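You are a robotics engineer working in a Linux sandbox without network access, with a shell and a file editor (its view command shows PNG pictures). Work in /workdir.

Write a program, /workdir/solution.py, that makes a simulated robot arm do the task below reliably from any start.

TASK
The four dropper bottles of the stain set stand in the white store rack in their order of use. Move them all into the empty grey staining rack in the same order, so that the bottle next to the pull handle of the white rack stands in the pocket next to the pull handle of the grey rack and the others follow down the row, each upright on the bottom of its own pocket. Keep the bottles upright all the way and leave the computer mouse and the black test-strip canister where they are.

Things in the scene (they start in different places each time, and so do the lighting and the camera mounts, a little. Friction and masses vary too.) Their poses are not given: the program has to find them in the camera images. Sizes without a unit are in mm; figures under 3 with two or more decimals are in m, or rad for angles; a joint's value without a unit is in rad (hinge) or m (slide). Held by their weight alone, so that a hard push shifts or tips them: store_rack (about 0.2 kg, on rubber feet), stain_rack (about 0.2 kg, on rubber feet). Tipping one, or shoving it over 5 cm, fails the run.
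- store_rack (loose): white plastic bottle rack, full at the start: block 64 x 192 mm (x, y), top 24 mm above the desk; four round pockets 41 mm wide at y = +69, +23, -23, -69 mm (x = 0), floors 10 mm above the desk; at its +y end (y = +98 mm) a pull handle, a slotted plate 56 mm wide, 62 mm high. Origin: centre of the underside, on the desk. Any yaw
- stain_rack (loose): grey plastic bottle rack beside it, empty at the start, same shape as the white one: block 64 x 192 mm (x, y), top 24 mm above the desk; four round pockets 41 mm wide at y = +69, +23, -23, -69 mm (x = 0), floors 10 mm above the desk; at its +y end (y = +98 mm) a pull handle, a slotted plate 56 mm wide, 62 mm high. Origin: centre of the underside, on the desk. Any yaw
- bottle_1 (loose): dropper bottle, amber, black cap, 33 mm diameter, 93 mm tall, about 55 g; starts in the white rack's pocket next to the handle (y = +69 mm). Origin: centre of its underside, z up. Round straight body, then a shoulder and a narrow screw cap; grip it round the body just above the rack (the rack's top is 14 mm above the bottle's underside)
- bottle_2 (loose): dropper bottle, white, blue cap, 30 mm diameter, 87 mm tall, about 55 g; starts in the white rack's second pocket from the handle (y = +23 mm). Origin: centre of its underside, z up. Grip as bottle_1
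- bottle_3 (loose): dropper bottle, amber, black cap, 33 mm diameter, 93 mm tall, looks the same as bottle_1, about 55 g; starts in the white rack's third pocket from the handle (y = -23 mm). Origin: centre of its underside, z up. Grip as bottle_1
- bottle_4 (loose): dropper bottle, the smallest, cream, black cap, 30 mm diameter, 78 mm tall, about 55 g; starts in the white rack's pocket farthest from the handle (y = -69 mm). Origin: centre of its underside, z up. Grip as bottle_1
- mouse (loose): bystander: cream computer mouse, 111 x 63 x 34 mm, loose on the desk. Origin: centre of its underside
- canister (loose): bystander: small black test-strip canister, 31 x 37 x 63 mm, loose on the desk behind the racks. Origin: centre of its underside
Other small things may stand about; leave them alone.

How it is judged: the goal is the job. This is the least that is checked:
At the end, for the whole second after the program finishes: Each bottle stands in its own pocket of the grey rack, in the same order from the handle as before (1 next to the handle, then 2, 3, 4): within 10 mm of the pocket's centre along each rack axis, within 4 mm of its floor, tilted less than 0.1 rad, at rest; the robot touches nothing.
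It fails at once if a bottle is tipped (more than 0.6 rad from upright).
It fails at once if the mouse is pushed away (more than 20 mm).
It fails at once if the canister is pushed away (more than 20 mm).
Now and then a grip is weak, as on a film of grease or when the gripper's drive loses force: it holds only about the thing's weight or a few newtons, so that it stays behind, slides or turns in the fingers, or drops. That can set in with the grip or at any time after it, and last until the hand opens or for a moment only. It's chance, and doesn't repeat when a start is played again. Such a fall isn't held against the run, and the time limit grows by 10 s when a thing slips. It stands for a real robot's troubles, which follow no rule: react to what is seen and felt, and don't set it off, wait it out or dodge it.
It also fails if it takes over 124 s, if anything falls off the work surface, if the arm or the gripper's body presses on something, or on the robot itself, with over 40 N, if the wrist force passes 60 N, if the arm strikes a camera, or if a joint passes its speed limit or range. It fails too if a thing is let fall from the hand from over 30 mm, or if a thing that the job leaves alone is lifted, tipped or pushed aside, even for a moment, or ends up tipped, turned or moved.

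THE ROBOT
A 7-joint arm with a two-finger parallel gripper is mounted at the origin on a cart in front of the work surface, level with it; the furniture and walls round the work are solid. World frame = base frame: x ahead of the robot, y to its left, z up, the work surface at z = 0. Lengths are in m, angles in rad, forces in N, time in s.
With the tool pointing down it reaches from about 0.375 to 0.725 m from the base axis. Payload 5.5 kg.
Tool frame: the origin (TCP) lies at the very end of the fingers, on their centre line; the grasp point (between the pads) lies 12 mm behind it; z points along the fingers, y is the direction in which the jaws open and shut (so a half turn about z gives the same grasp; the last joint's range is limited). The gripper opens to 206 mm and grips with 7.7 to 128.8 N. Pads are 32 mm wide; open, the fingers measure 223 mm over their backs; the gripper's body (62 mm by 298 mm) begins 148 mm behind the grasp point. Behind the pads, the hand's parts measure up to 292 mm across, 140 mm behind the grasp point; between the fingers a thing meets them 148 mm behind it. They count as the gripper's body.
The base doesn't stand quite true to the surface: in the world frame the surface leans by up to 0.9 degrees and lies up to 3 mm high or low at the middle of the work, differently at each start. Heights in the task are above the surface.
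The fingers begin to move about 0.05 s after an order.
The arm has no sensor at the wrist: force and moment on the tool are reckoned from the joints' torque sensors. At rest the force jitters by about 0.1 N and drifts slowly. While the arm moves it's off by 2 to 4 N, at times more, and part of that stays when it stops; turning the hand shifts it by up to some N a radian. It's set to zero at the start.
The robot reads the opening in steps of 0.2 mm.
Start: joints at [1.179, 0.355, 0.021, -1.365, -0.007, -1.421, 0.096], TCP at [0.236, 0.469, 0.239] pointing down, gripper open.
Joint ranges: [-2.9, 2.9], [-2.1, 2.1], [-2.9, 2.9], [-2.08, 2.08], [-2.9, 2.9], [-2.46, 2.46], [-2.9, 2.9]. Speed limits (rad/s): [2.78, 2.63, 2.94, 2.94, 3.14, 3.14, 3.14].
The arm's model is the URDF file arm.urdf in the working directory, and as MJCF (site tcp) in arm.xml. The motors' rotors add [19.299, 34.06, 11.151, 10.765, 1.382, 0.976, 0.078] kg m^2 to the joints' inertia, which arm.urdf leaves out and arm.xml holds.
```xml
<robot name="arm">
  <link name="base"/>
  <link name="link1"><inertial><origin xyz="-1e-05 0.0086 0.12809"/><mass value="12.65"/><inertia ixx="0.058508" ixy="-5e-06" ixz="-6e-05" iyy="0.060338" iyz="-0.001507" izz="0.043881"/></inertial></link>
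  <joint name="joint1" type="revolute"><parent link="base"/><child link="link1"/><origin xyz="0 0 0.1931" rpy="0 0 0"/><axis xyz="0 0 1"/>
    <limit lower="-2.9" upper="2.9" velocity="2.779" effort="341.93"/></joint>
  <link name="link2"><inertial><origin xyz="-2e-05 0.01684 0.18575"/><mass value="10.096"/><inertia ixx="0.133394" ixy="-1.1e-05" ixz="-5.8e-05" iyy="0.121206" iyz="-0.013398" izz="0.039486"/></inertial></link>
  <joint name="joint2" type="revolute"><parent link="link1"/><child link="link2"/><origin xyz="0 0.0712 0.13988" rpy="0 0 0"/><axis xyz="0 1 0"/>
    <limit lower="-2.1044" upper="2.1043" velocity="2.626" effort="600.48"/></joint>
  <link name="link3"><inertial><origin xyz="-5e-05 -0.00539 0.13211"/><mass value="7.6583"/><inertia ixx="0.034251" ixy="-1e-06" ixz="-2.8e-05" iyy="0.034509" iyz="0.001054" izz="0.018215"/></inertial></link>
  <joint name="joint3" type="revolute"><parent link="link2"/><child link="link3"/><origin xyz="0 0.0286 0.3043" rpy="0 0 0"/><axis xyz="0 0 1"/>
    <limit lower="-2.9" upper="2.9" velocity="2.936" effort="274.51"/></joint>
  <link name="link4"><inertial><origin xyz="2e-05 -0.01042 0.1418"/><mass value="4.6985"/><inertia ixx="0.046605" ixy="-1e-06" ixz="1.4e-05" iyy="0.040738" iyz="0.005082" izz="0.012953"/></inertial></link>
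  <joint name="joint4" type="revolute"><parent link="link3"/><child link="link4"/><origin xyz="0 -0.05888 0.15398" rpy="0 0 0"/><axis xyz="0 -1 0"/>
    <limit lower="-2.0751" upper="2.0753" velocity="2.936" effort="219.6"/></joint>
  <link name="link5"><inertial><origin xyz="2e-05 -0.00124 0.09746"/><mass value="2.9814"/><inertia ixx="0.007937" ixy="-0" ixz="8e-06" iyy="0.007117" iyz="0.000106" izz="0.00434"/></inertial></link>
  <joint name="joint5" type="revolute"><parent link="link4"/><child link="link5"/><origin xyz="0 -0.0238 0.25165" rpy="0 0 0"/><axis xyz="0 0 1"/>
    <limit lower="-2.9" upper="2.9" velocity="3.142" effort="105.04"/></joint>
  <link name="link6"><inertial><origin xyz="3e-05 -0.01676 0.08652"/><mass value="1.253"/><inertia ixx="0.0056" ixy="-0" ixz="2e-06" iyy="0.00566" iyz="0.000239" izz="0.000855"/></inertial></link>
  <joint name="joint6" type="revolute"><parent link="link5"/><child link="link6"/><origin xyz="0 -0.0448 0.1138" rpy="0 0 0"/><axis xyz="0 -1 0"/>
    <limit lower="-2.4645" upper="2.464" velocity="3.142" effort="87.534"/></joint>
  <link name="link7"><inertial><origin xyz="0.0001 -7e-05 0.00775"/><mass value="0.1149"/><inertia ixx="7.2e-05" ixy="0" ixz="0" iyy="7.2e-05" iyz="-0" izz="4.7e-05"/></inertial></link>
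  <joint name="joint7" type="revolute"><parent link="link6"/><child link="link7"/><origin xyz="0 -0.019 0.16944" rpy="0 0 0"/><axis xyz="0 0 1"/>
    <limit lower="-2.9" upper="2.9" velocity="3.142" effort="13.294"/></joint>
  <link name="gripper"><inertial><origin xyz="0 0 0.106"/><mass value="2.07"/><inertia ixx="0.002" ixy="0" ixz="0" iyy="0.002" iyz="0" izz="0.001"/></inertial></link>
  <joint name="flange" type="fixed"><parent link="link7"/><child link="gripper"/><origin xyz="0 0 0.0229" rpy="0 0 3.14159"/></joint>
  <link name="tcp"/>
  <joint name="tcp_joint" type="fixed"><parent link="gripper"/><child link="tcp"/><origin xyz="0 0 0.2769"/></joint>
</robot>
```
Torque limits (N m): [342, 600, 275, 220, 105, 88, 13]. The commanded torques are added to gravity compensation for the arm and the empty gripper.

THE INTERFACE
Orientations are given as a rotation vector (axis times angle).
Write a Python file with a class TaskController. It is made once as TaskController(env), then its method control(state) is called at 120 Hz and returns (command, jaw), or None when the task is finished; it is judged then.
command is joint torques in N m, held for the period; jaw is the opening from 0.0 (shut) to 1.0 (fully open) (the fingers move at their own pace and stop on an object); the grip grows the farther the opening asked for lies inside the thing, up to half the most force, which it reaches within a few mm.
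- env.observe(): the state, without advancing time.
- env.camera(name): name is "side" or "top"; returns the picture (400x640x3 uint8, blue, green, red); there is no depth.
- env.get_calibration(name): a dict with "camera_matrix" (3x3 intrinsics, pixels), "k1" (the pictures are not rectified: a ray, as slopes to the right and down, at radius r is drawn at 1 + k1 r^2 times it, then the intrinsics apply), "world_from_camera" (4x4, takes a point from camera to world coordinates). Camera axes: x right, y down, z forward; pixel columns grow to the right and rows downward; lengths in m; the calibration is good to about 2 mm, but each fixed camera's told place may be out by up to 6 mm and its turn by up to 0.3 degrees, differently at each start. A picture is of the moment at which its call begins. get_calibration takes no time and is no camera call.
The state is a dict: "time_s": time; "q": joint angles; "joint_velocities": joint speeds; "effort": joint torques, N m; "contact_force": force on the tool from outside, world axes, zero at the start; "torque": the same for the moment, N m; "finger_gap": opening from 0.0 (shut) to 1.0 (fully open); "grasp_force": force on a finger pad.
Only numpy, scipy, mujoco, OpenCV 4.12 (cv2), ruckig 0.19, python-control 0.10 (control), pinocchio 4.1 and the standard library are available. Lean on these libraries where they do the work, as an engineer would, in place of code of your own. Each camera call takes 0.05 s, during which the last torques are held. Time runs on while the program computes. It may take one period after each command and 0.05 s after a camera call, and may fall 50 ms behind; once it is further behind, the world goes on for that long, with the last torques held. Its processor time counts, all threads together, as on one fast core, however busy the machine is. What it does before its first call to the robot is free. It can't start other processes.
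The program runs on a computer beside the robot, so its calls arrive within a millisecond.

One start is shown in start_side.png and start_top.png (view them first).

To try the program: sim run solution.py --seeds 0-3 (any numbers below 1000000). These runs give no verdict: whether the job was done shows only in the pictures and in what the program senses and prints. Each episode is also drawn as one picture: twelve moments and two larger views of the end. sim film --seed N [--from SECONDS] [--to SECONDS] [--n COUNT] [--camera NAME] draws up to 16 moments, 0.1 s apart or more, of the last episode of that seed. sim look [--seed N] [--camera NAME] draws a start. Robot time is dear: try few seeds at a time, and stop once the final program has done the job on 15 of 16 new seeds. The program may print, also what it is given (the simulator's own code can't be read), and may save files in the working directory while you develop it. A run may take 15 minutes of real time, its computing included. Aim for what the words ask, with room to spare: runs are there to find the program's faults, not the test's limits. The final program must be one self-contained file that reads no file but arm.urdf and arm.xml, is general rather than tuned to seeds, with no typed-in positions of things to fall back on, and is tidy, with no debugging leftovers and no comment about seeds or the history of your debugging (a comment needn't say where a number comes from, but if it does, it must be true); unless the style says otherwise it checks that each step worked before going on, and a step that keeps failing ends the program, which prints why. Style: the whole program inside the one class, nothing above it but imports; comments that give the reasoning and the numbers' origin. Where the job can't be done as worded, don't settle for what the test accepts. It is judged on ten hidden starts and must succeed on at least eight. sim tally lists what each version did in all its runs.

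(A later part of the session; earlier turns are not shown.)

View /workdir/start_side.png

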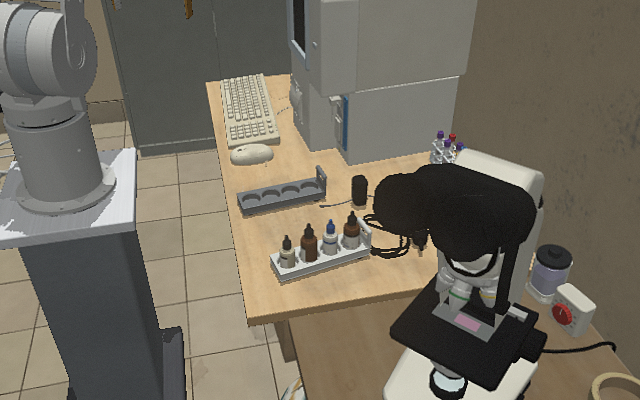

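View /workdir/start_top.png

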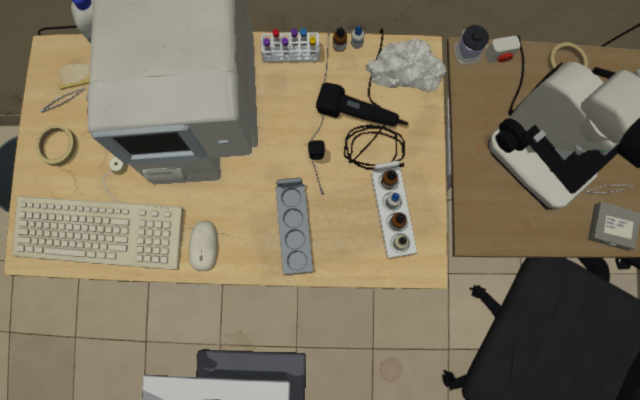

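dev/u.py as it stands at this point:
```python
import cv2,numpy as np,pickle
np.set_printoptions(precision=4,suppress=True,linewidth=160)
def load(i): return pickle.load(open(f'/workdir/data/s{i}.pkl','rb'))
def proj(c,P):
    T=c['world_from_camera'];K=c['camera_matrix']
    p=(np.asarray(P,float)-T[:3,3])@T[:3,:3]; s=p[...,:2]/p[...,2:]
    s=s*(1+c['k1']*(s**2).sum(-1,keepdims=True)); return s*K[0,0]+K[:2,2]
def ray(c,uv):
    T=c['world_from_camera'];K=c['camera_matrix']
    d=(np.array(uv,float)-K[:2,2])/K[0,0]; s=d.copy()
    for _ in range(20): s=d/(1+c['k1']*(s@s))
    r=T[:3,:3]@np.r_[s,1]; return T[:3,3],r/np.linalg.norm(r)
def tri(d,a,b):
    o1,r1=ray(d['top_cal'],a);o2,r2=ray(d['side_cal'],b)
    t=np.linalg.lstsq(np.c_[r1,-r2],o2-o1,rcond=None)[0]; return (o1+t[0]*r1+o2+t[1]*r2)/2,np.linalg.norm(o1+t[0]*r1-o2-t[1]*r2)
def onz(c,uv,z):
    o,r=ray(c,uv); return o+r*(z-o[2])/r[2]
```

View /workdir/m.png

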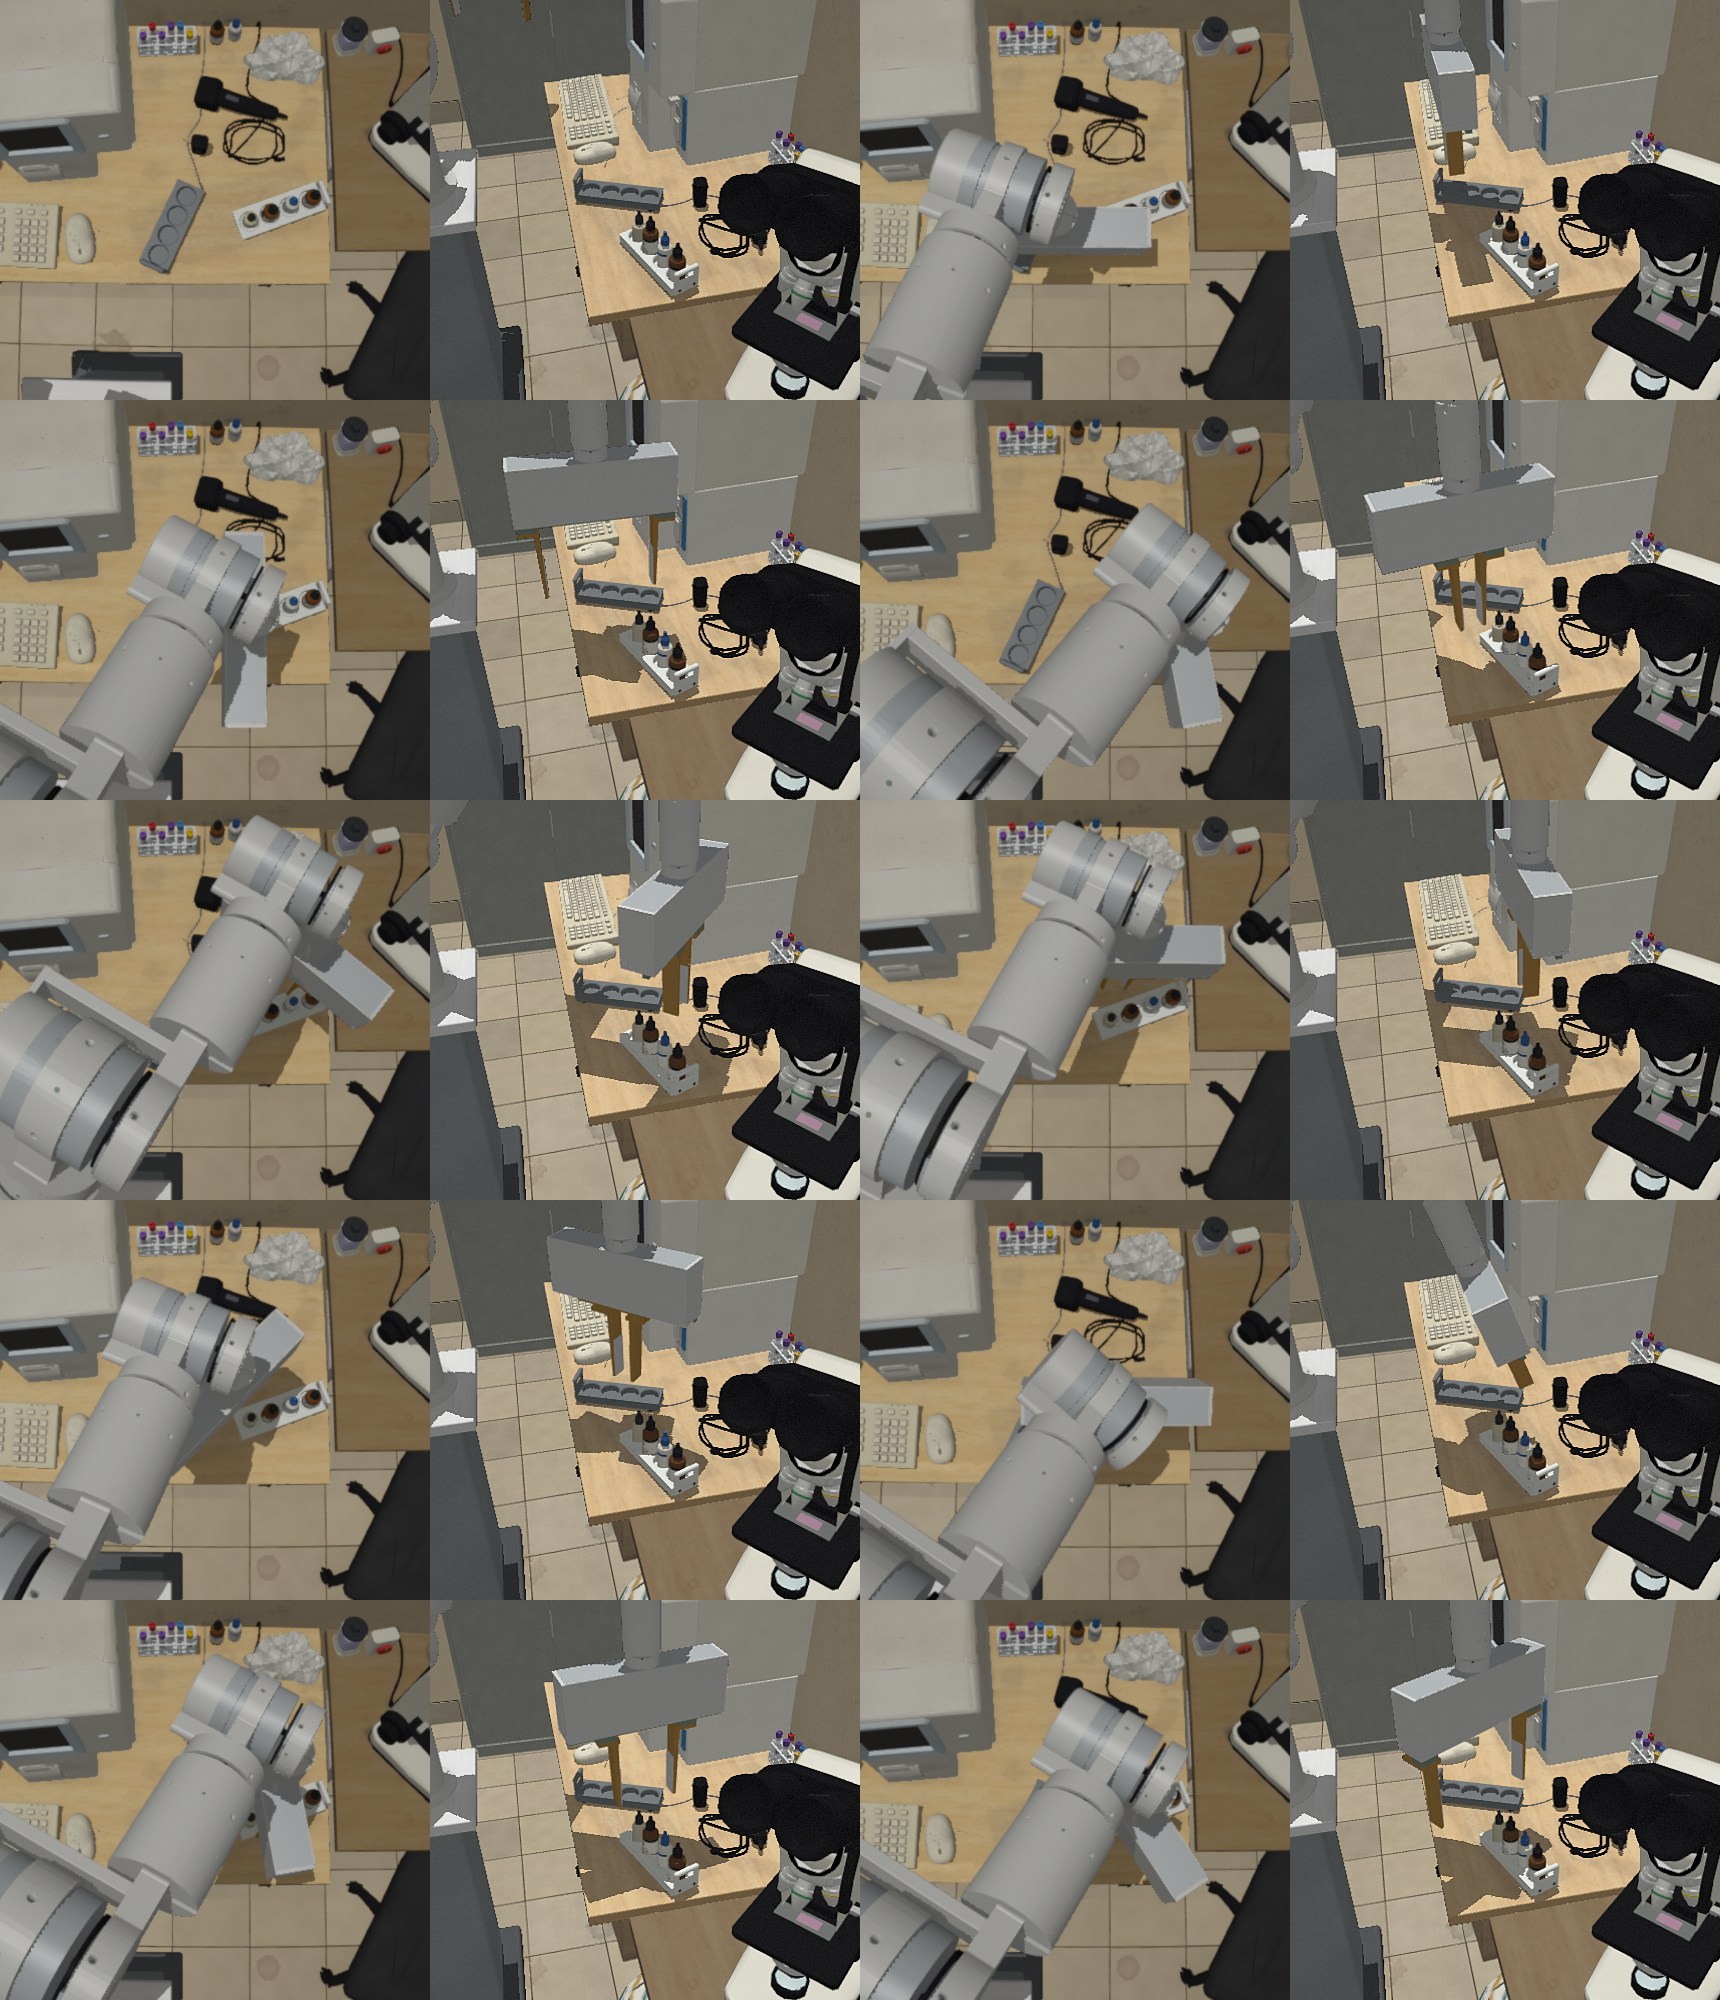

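```bash
cd /workdir/dev; cat >> u.py <<'E'
import mujoco
_m=mujoco.MjModel.from_xml_path('/workdir/arm.xml');_d=mujoco.MjData(_m)
def fk(q):
    _d.qpos[:]=q;mujoco.mj_kinematics(_m,_d);return _d.site_xpos[0].copy(),_d.site_xmat[0].reshape(3,3).copy()
def box(lo,hi):
    import itertools
    V=np.array(list(itertools.product(*zip(lo,hi))));return [(V[i],V[j]) for i in range(8) for j in range(i) if bin(i^j).count('1')==1]
E
python3 -c "
from u import *
S,L=pickle.load(open('../data/look.pkl','rb'))
out=[]
for i,c,off in [(2,'side',-.14),(6,'side',-.14),(4,'side',-.14),(2,'top',-.2),(4,'top',-.2),(8,'side',-.14)]:
    s=S[i];p,R=fk(s[c+'_q']);u=proj(s[c+'_cal'],p+R[:,2]*off).astype(int);x0,y0=u-105
    im=cv2.resize(s[c][y0:y0+210,x0:x0+210],None,fx=3.2,fy=3.2,interpolation=cv2.INTER_CUBIC)
    g=s['state']['finger_gap']*.103
    for a,b in box([-.031,-.149,-.265],[.031,.149,-.16])+box([-.016,g,-.024],[.016,g+.0085,0]):
        uv=(proj(s[c+'_cal'],p+np.linspace(a,b,12)@R.T)-[x0,y0]+.5)*3.2
        for v in uv: cv2.circle(im,tuple(int(k) for k in v),0,(0,0,255),-1)
    out.append(im)
cv2.imwrite('../m.png',np.vstack([np.hstack(out[:3]),np.hstack(out[3:])]))
_m=mujoco.MjModel.from_xml_path('../arm.xml');_m.opt.gravity[:]=0;d=mujoco.MjData(_m)
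from scipy.signal import savgol_filter as sg
t=np.array([l['time_s'] for l in L]);v=np.array([l['joint_velocities'] for l in L]);q=np.array([l['q'] for l in L]);tau=np.array([l['tau'] for l in L])
a=sg(v,15,2,deriv=1,delta=1/120,axis=0);r=[]
for i in range(len(t)):
    d.qpos[:]=q[i];d.qvel[:]=v[i];d.qacc[:]=a[i];mujoco.mj_inverse(_m,d);r.append(tau[i]-d.qfrc_inverse)
r=np.array(r)
for j in range(7):
    k=abs(v[:,j])>.02
    if k.sum()>10:
      A=np.c_[np.sign(v[k,j]),v[k,j],np.ones(k.sum())];x=np.linalg.lstsq(A,r[k,j],rcond=None)[0];print(j,x,np.std(A@x-r[k,j]))
print(v[:40].std(0),q[:40].std(0))
"
```

View /workdir/m.png

```text
0 [17.9671 12.108  -0.0708] 0.5715427342103413
1 [32.0245 23.5392 -0.0223] 0.9104594968235419
3 [ 9.866   5.3277 -0.0051] 0.3376647934410299
4 [ 5.1202  2.1871 -0.0282] 0.14225230254022284
5 [ 4.8686  2.3492 -0.0036] 0.06595203918742391
6 [0.5123 0.2219 0.0003] 0.013636138855656605
[0.0004 0.0003 0.0003 0.0003 0.0003 0.0003 0.0003] [0. 0. 0. 0. 0. 0. 0.]
```

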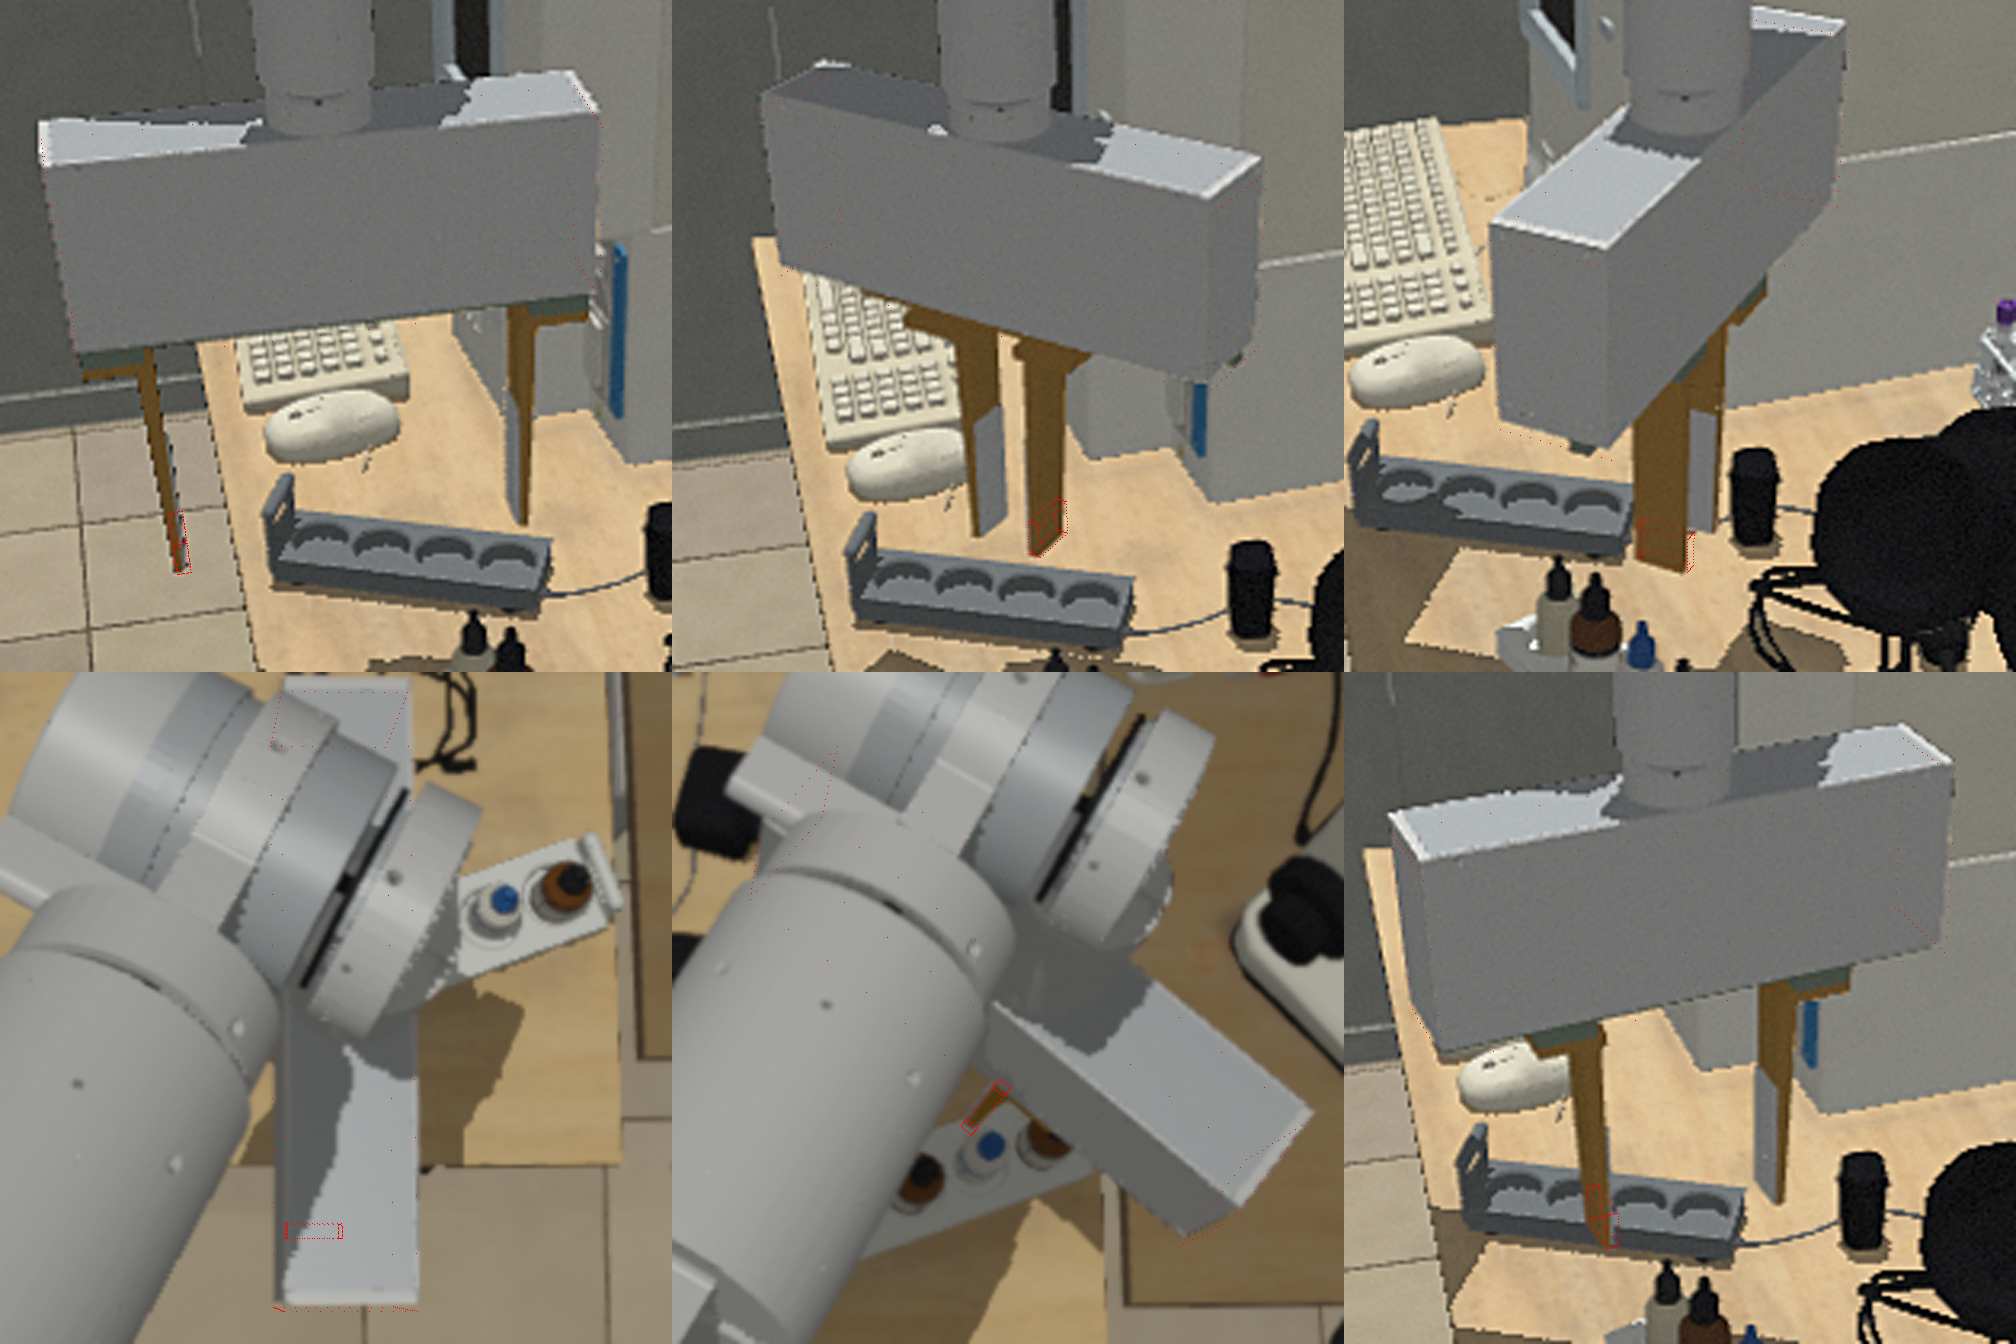

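```bash
cd /workdir/dev; cat > det.py <<'E'
from u import *
def find(d):
    c=d['top_cal'];st=.002
    xs=np.arange(.25,.8,st);ys=np.arange(-.75,.75,st)
    X,Y=np.meshgrid(xs,ys,indexing='ij')
    uv=proj(c,np.stack([X,Y,0*X+.024],-1)).astype(np.float32)
    im=cv2.remap(d['top'],uv[...,0],uv[...,1],cv2.INTER_LINEAR).astype(np.float32)+1
    ratio=im[...,0]/im[...,1:].mean(-1)
    neutral=np.clip((ratio-.72)/.16,0,1)*(im.mean(-1)>40)
    neutral=neutral.astype(np.float32)
    g=np.arange(-62,63)*st;a,b=np.meshgrid(g,g,indexing='ij')
    sc=[];ang=np.arange(0,np.pi,np.pi/45)
    for t in ang:
        u=a*np.cos(t)+b*np.sin(t);v=-a*np.sin(t)+b*np.cos(t)
        s=np.maximum(abs(u)-.032,abs(v)-.098)
        i=(s<0)&(s>-.012);o=(s>.002)&(s<.012)
        sc.append(cv2.filter2D(neutral,-1,(i/i.sum()-o/o.sum()).astype(np.float32)))
    sc=np.array(sc);r=np.hypot(X,Y);sc[:,(r<.375)|(r>.725)]=-1
    out=[]
    for k in range(3):
        t,i,j=np.unravel_index(sc.argmax(),sc.shape);out.append((xs[i],ys[j],ang[t],sc.max()))
        sc[:,np.hypot(X-xs[i],Y-ys[j])<.09]=-1
    return np.array(out),neutral
if __name__=='__main__':
    import time
    for s in range(12):
        t=time.time();o,n=find(load(s));print(s,o.round(3).tolist(),time.time()-t)
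E
python3 det.py; python3 -c "
from u import *
out=[]
for s,(x0,y0) in [(5,(235,150)),(4,(265,210)),(3,(235,145)),(2,(265,220))]:
    d=load(s);out.append(cv2.resize(d['side'][y0:y0+90,x0:x0+110],None,fx=8,fy=8,interpolation=cv2.INTER_CUBIC))
cv2.imwrite('../m.png',np.vstack([np.hstack(out[:2]),np.hstack(out[2:])]))"
```

View /workdir/m.png

```text
0 [[0.48, -0.158, 1.117, 0.956], [0.514, -0.388, 0.349, 0.838], [0.618, 0.102, 0.0, 0.552]] 0.5509047508239746
1 [[0.468, -0.162, 3.072, 0.935], [0.506, -0.368, 2.304, 0.909], [0.606, 0.11, 0.0, 0.579]] 0.4927482604980469
2 [[0.48, -0.164, 0.07, 0.944], [0.506, -0.386, 0.838, 0.854], [0.62, 0.106, 0.0, 0.545]] 0.48625707626342773
3 [[0.466, -0.168, 0.768, 0.957], [0.498, -0.392, 0.698, 0.878], [0.61, 0.098, 0.0, 0.581]] 0.4842088222503662
4 [[0.474, -0.168, 0.768, 0.898], [0.514, -0.384, 0.768, 0.819], [0.606, 0.104, 0.0, 0.586]] 0.4887862205505371
5 [[0.512, -0.382, 0.0, 0.901], [0.472, -0.164, 2.025, 0.879], [0.614, 0.102, 0.0, 0.535]] 0.49271273612976074
6 [[0.512, -0.384, 2.583, 0.871], [0.484, -0.164, 1.745, 0.828], [0.612, 0.102, 0.0, 0.547]] 0.48924756050109863
7 [[0.51, -0.378, 1.745, 0.952], [0.478, -0.158, 1.676, 0.883], [0.612, 0.104, 0.0, 0.588]] 0.49336814880371094
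8 [[0.5, -0.382, 2.094, 0.902], [0.48, -0.166, 2.025, 0.89], [0.614, 0.102, 0.0, 0.495]] 0.48688697814941406
9 [[0.52, -0.386, 2.304, 0.946], [0.482, -0.158, 2.025, 0.934], [0.62, 0.104, 0.0, 0.495]] 0.49768567085266113
10 [[0.472, -0.166, 1.815, 0.923], [0.522, -0.386, 1.187, 0.86], [0.608, 0.106, 0.07, 0.426]] 0.504906415939331
11 [[0.462, -0.164, 0.489, 0.919], [0.49, -0.386, 0.419, 0.841], [0.604, 0.1, 0.0, 0.508]] 0.4877288341522217
```

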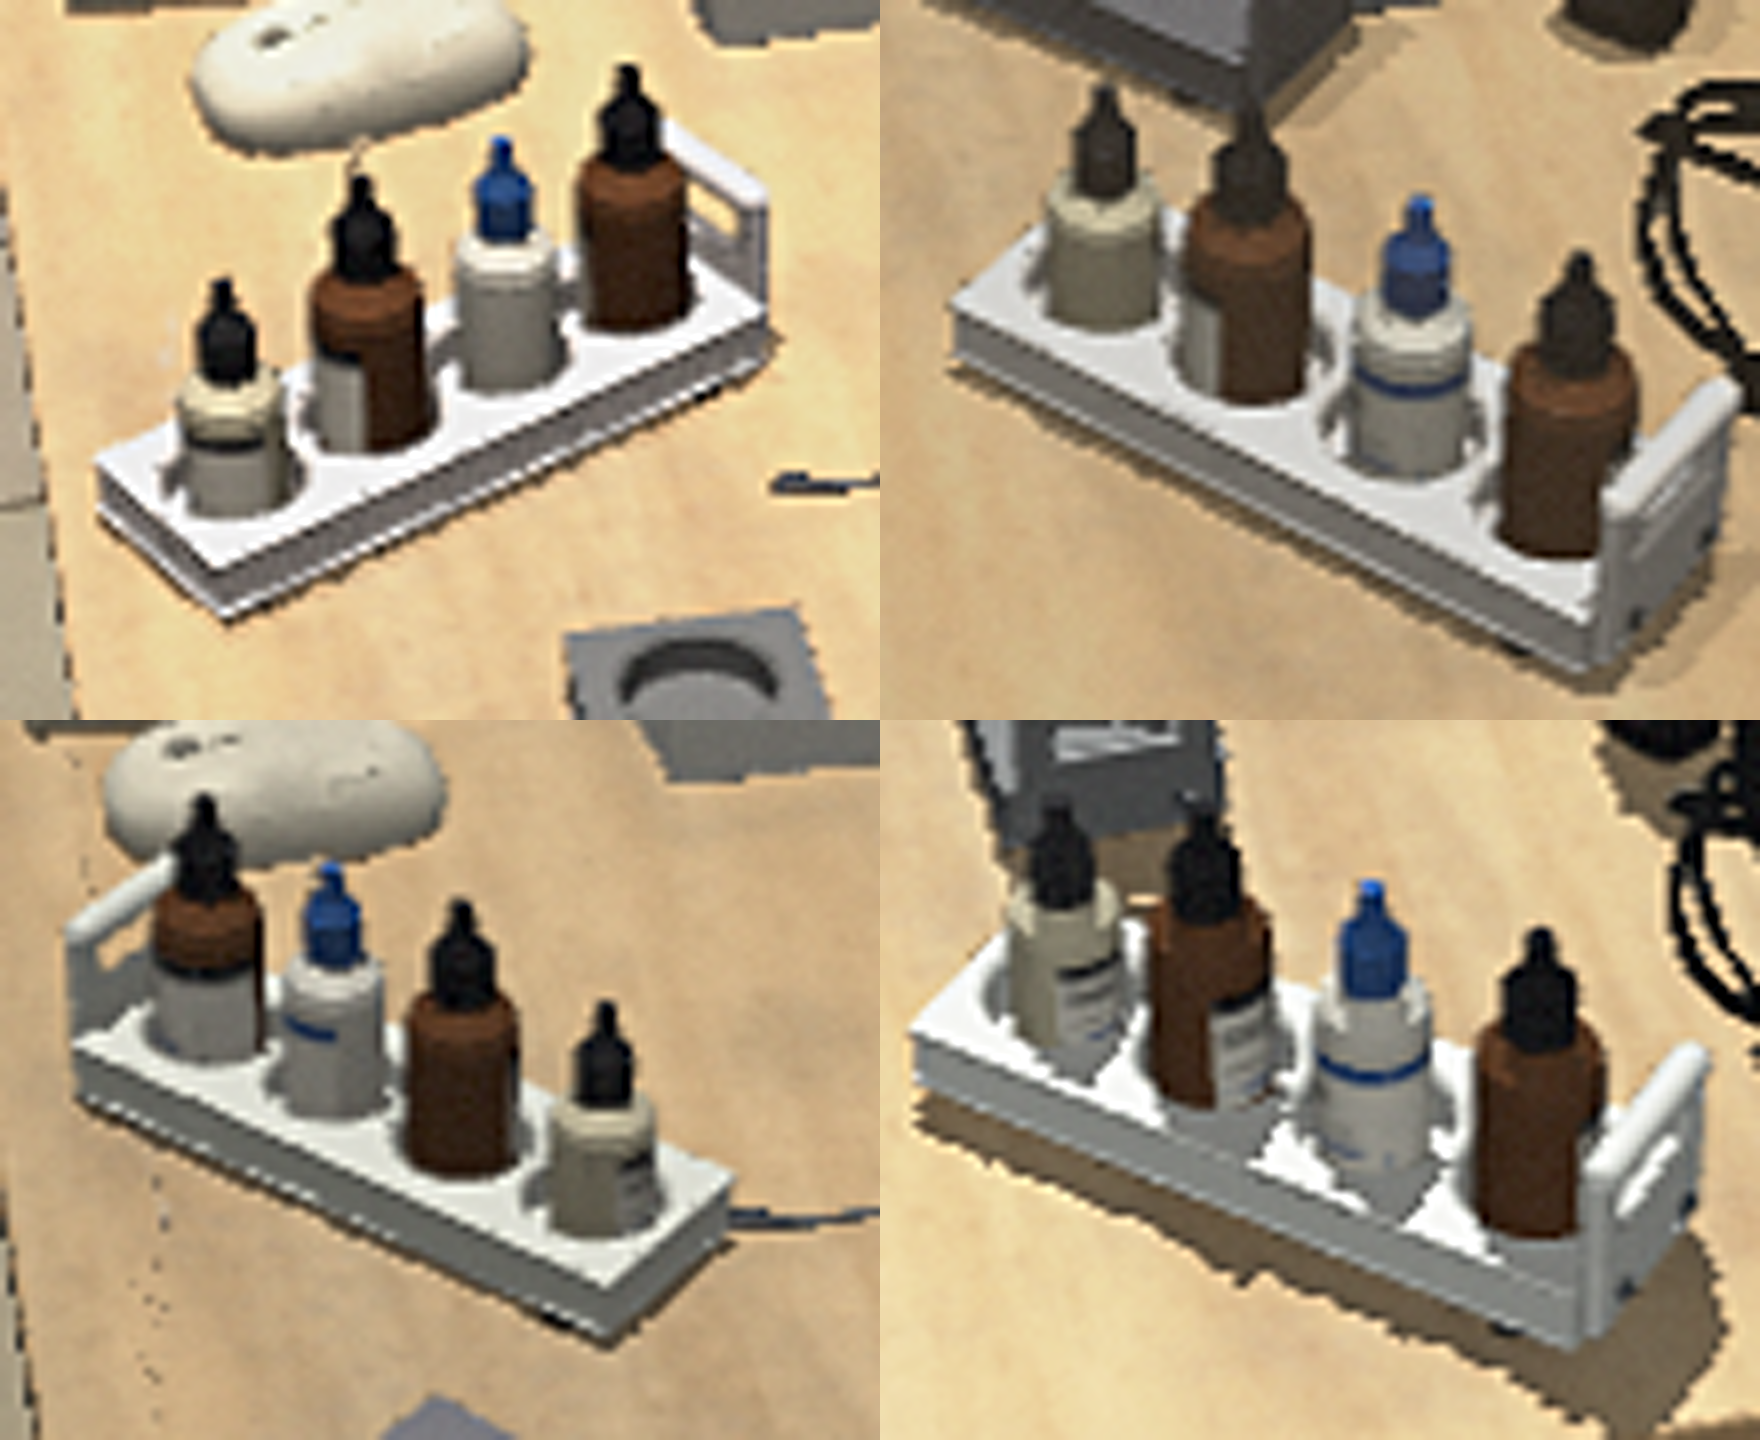

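```bash
cd /workdir/dev; cat > fit.py <<'E'
from u import *
import itertools
from scipy.optimize import least_squares
from scipy.spatial import ConvexHull
from det import find
def block(x,y,z): return np.array(list(itertools.product(x,y,z)),float)
def lathe(*pr):
    a=np.arange(24)*np.pi/12
    return np.vstack([np.c_[r*np.cos(a),r*np.sin(a),z+0*a] for r,z in pr])
def cam(c,e):
    T=c['world_from_camera'].copy();T[:3,:3]=cv2.Rodrigues(e[3:6].copy())[0]@T[:3,:3];T[:3,3]+=e[:3]
    K=c['camera_matrix'].copy();k1=c['k1']
    if len(e)>6: K[0,0]*=1+e[6];k1+=e[7]
    return dict(world_from_camera=T,camera_matrix=K,k1=k1)
def outline(c,V,step=2.):
    uv=proj(c,V);h=cv2.convexHull(uv.astype(np.float32),returnPoints=False)[:,0];h2=np.roll(h,-1)
    d=uv[h2]-uv[h];L=np.linalg.norm(d,axis=1);cum=np.r_[0,np.cumsum(L)]
    s=np.arange(.5,cum[-1],step);k=np.searchsorted(cum,s)-1;f=(s-cum[k])/L[k]
    n=np.c_[d[k,1],-d[k,0]]/L[k,None]
    return h[k],h2[k],f[:,None],n
def hit(o,D,V):
    E=ConvexHull(V).equations;num=-(E[:,:3]@o+E[:,3]);den=D@E[:,:3].T
    with np.errstate(all='ignore'): t=num/den
    tin=np.where(den<0,t,-9).max(1);tout=np.where(den>0,t,9).min(1)
    return np.where(tin<tout,tin,9)
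def grads(im,uv,n,reach,yellow):
    t=np.arange(-reach-1,reach+1.01,.25)
    g=(uv[:,None]+n[:,None]*t[None,:,None]).astype(np.float32)
    p=cv2.remap(im,g[...,0],g[...,1],cv2.INTER_CUBIC);d=p[:,4:]-p[:,:-4]
    return t[2:-2],(np.maximum(d@np.array([-1,.5,.5]),0) if yellow else np.linalg.norm(d,axis=2))
def prep(im): return cv2.GaussianBlur(im.astype(np.float32),(0,0),.7)
def match(c,im,V,others,reach,yellow,coarse=False):
    a,b,f,n=outline(c,V);P=V[a]*(1-f)+V[b]*f;uv=proj(c,P)
    T=c['world_from_camera'];o=T[:3,3];dist=np.linalg.norm(P-o,axis=1)
    D=P+.003*(n@T[:3,:2].T)-o;D/=np.linalg.norm(D,axis=1)[:,None]
    h=np.min([hit(o,D,W) for W in others],0) if others else 9+0*dist
    ok=(h>8) if yellow else h>dist+.006
    ok&=(uv>12).all(1)&(uv<[628,388]).all(1)
    if not ok.any(): return None
    a,b,f,n,uv=a[ok],b[ok],f[ok],n[ok],uv[ok]
    t,g=grads(im,uv,n,reach,yellow)
    if coarse: return n,t,g
    k=np.clip(g.argmax(1),1,len(t)-2);i=np.arange(len(k));l,m,r=g[i,k-1],g[i,k],g[i,k+1]
    ok=(m>=l)&(m>=r)&(m>6)
    off=t[k]+.25*.5*(l-r)/np.minimum(l-2*m+r,-1e-6)
    return a[ok],b[ok],f[ok],n[ok],(uv+n*off[:,None])[ok]
def run(par,sig,cals,views,rounds=(3,2,1.5,1.5),verbose=True):
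    # views: (camname, image, partsfunc(par)->list of (verts,mode)) mode 0 occluder,1 any,2 yellow
    keys=list(sig);x0=np.concatenate([par[k] for k in keys]);sg=np.concatenate([sig[k] for k in keys]);cut=np.cumsum([len(par[k]) for k in keys])[:-1]
    prior=np.concatenate([0*par[k] if k in('top','side','desk') else par[k] for k in keys])
    def un(x): return {**par,**dict(zip(keys,np.split(x,cut)))}
    x=x0.copy()
    for reach in rounds:
        p=un(x);obs=[]
        for cn,im,fn in views:
            c=cam(cals[cn],p[cn]);parts=fn(p)
            obs.append([(i,m) for i,(V,mode) in enumerate(parts) if mode and (m:=match(c,im,V,[W for j,(W,_) in enumerate(parts) if j!=i],reach,mode==2))])
        def res(z,split=False):
            x=prior+z*sg;p=un(x);r=[]
            for (cn,im,fn),ob in zip(views,obs):
                c=cam(cals[cn],p[cn]);parts=fn(p)
                for i,(a,b,f,n,uv) in ob:
                    V=parts[i][0];r.append(((proj(c,V[a]*(1-f)+V[b]*f)-uv)*n).sum(1))
            if split: return r
            r=np.concatenate(r);r=np.sign(r)*.5*np.sqrt(np.log1p((r/.5)**2))
            return np.r_[r/1.,z]
        s=least_squares(res,(x-prior)/sg,max_nfev=8,diff_step=None);x=prior+s.x*sg
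    r=res(s.x,True);sd=np.sqrt(np.diag(np.linalg.inv(s.jac.T@s.jac)))*sg
    if verbose: print('mad',np.median(abs(np.concatenate(r))),len(np.concatenate(r)))
    return un(x),dict(zip(keys,np.split(sd,cut))),obs
def coarse(par,cals,views):
    for cn in('top','side'):
        S=np.array(list(itertools.product(np.arange(-10,10.1,.5),repeat=2)));sc=0
        c=cam(cals[cn],par[cn])
        for n_,im,fn in views:
            if n_!=cn: continue
            parts=fn(par)
            for i,(V,mode) in enumerate(parts):
                if mode and (m:=match(c,im,V,[W for j,(W,_) in enumerate(parts) if j!=i],15,mode==2,True)):
                    n,t,g=m;k=np.round((S@n.T-t[0])*4).astype(int);sc=sc+np.sqrt(g)[np.arange(len(n)),k].sum(1)
        s=S[sc.argmax()];print(cn,s)
        par[cn][3:6]+=c['world_from_camera'][:3,:3]@np.array([s[1],-s[0],0])/c['camera_matrix'][0,0]
def draw(par,cals,views,obs,z=3,size=220):
    out=[]
    for (cn,im,fn),ob in zip(views,obs):
        c=cam(cals[cn],par[cn]);parts=fn(par);U=[];W=[]
        for i,(a,b,f,n,uv) in ob:
            V=parts[i][0];U.append(proj(c,V[a]*(1-f)+V[b]*f));W.append(uv)
        U=np.vstack(U);W=np.vstack(W);x0,y0=np.clip(((U.min(0)+U.max(0))/2-size/2).astype(int),0,[640-size,400-size])
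        I=cv2.resize(im[y0:y0+size,x0:x0+size].clip(0,255).astype(np.uint8),None,fx=z,fy=z,interpolation=cv2.INTER_CUBIC)
        for A,col in((W,(0,255,0)),(U,(0,0,255))):
            for v in (A-[x0,y0]+.5)*z: cv2.circle(I,(int(v[0]),int(v[1])),1,col,-1)
        out.append(I)
    return out
def handparts(q,gap,cn):
    import u
    p,R=fk(q);w=u._d.xpos[6].copy();el=u._d.xpos[4].copy();R5=u._d.xmat[5].reshape(3,3).copy();p5=u._d.xpos[5].copy()
    arm=lathe((.085,-.25),(.085,.19))@R5.T+p5
    wr=block([-.06,.06],[-.12,.075],[.05,.18])@R5.T+p5
    col=lathe((.035,-.277),(.05,-.45))@R.T+p
    def fn(par):
        hx,hy,z0,z1=par['box'];fw,ft,fz,tap,fi=par['fin'];g=gap*.103
        o=[(block([-hx,hx],[-hy,hy],[z0,z1])@R.T+p,1),(arm,0),(wr,0),(col,0)]
        for s in(-1,1):
            V=np.vstack([block([-fw,fw],[s*(g+fi),s*(g+ft)],[fz]),block([-fw,fw],[s*(g+fi),s*(g+ft+tap)],[-.07])])
            o.append((V@R.T+p,1 if cn=='side' else 0))
            o.append((block([-.02,.02],[s*g,s*(g+.02)],[-.065,-.16])@R.T+p,0))
            o.append((block([-.025,.025],[s*g,s*(g+.045)],[-.15,-.17])@R.T+p,0))
        return o
    return fn
if __name__=='__main__':
    S,L=pickle.load(open('../data/look.pkl','rb'))
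    cals={c:S[0][c+'_cal'] for c in('top','side')}
    views=[(c,prep(s[c]),handparts(s[c+'_q'],s['state']['finger_gap'],c)) for c in('top','side') for s in S[1:]]
    par=dict(top=np.zeros(6),side=np.zeros(6),box=np.array([.031,.149,-.275,-.168]),fin=np.array([.016,.0075,0,.003,0]))
    cs=np.r_[[.003]*3,[.0025]*3]
    coarse(par,cals,views)
    par,sd,obs=run(par,dict(top=cs,side=cs,box=[.005]*4,fin=[.003]*5),cals,views,(4,3,2,1.5,1.5))
    for k in par: print(k,par[k]*1e3,sd[k]*1e3)
    o=draw(par,cals,views,obs)
    cv2.imwrite('../m.png',np.vstack([np.hstack([o[i] for i in r]) for r in((1,3,6),(10,12,14),(13,15,17))]))
    for c in('top','side'): par[c]=np.r_[par[c],0,0]
    cs=np.r_[cs,.01,.03]
    par,sd,obs=run(par,dict(top=cs,side=cs,box=[.005]*4,fin=[.003]*5),cals,views,(1.5,1.5))
    for k in par: print(k,par[k]*1e3,sd[k]*1e3)
E
time python3 fit.py
```

View /workdir/m.png

```text
top [ 0.  -2.5]
side [-1.   0.5]
mad 0.2196678683934162 2560
top [-2.6297  0.2192 -3.8552 -0.9929  0.6967  2.8948] [1.5769 1.589  1.2574 1.6196 1.5951 1.0791]
side [-0.2312 -2.077   3.3155 -1.3515 -4.2457  0.7872] [0.7531 0.9145 1.143  0.9902 0.5449 0.6641]
box [  30.5582  148.1987 -277.0047 -166.7669] [0.0903 0.1675 0.5113 0.5114]
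fin [15.6425  8.2042 -0.3149  2.8097  1.4033] [0.1794 0.3321 0.6682 0.6973 0.2276]
mad 0.22081097336352484 2562
top [ -3.2449   0.2657  -1.1948  -1.1893   0.6443   2.9772   3.9734 -11.2488] [ 1.6628  1.6023  2.8076  1.6452  1.591   1.1029  3.418  16.6322]
side [  0.1274   0.742    2.1489  -2.0375  -4.2129   0.617   -2.4582 -19.5428] [ 0.8207  2.3893  1.6466  1.0743  0.548   0.677   2.8361 16.4841]
box [  30.5581  148.2387 -277.2053 -166.7603] [0.0911 0.1741 0.5386 0.5196]
fin [15.6497  8.2261 -0.2551  2.785   1.4284] [0.18   0.334  0.6727 0.6957 0.2312]

real	0m4.145s
user	0m12.220s
sys	0m0.163s
```

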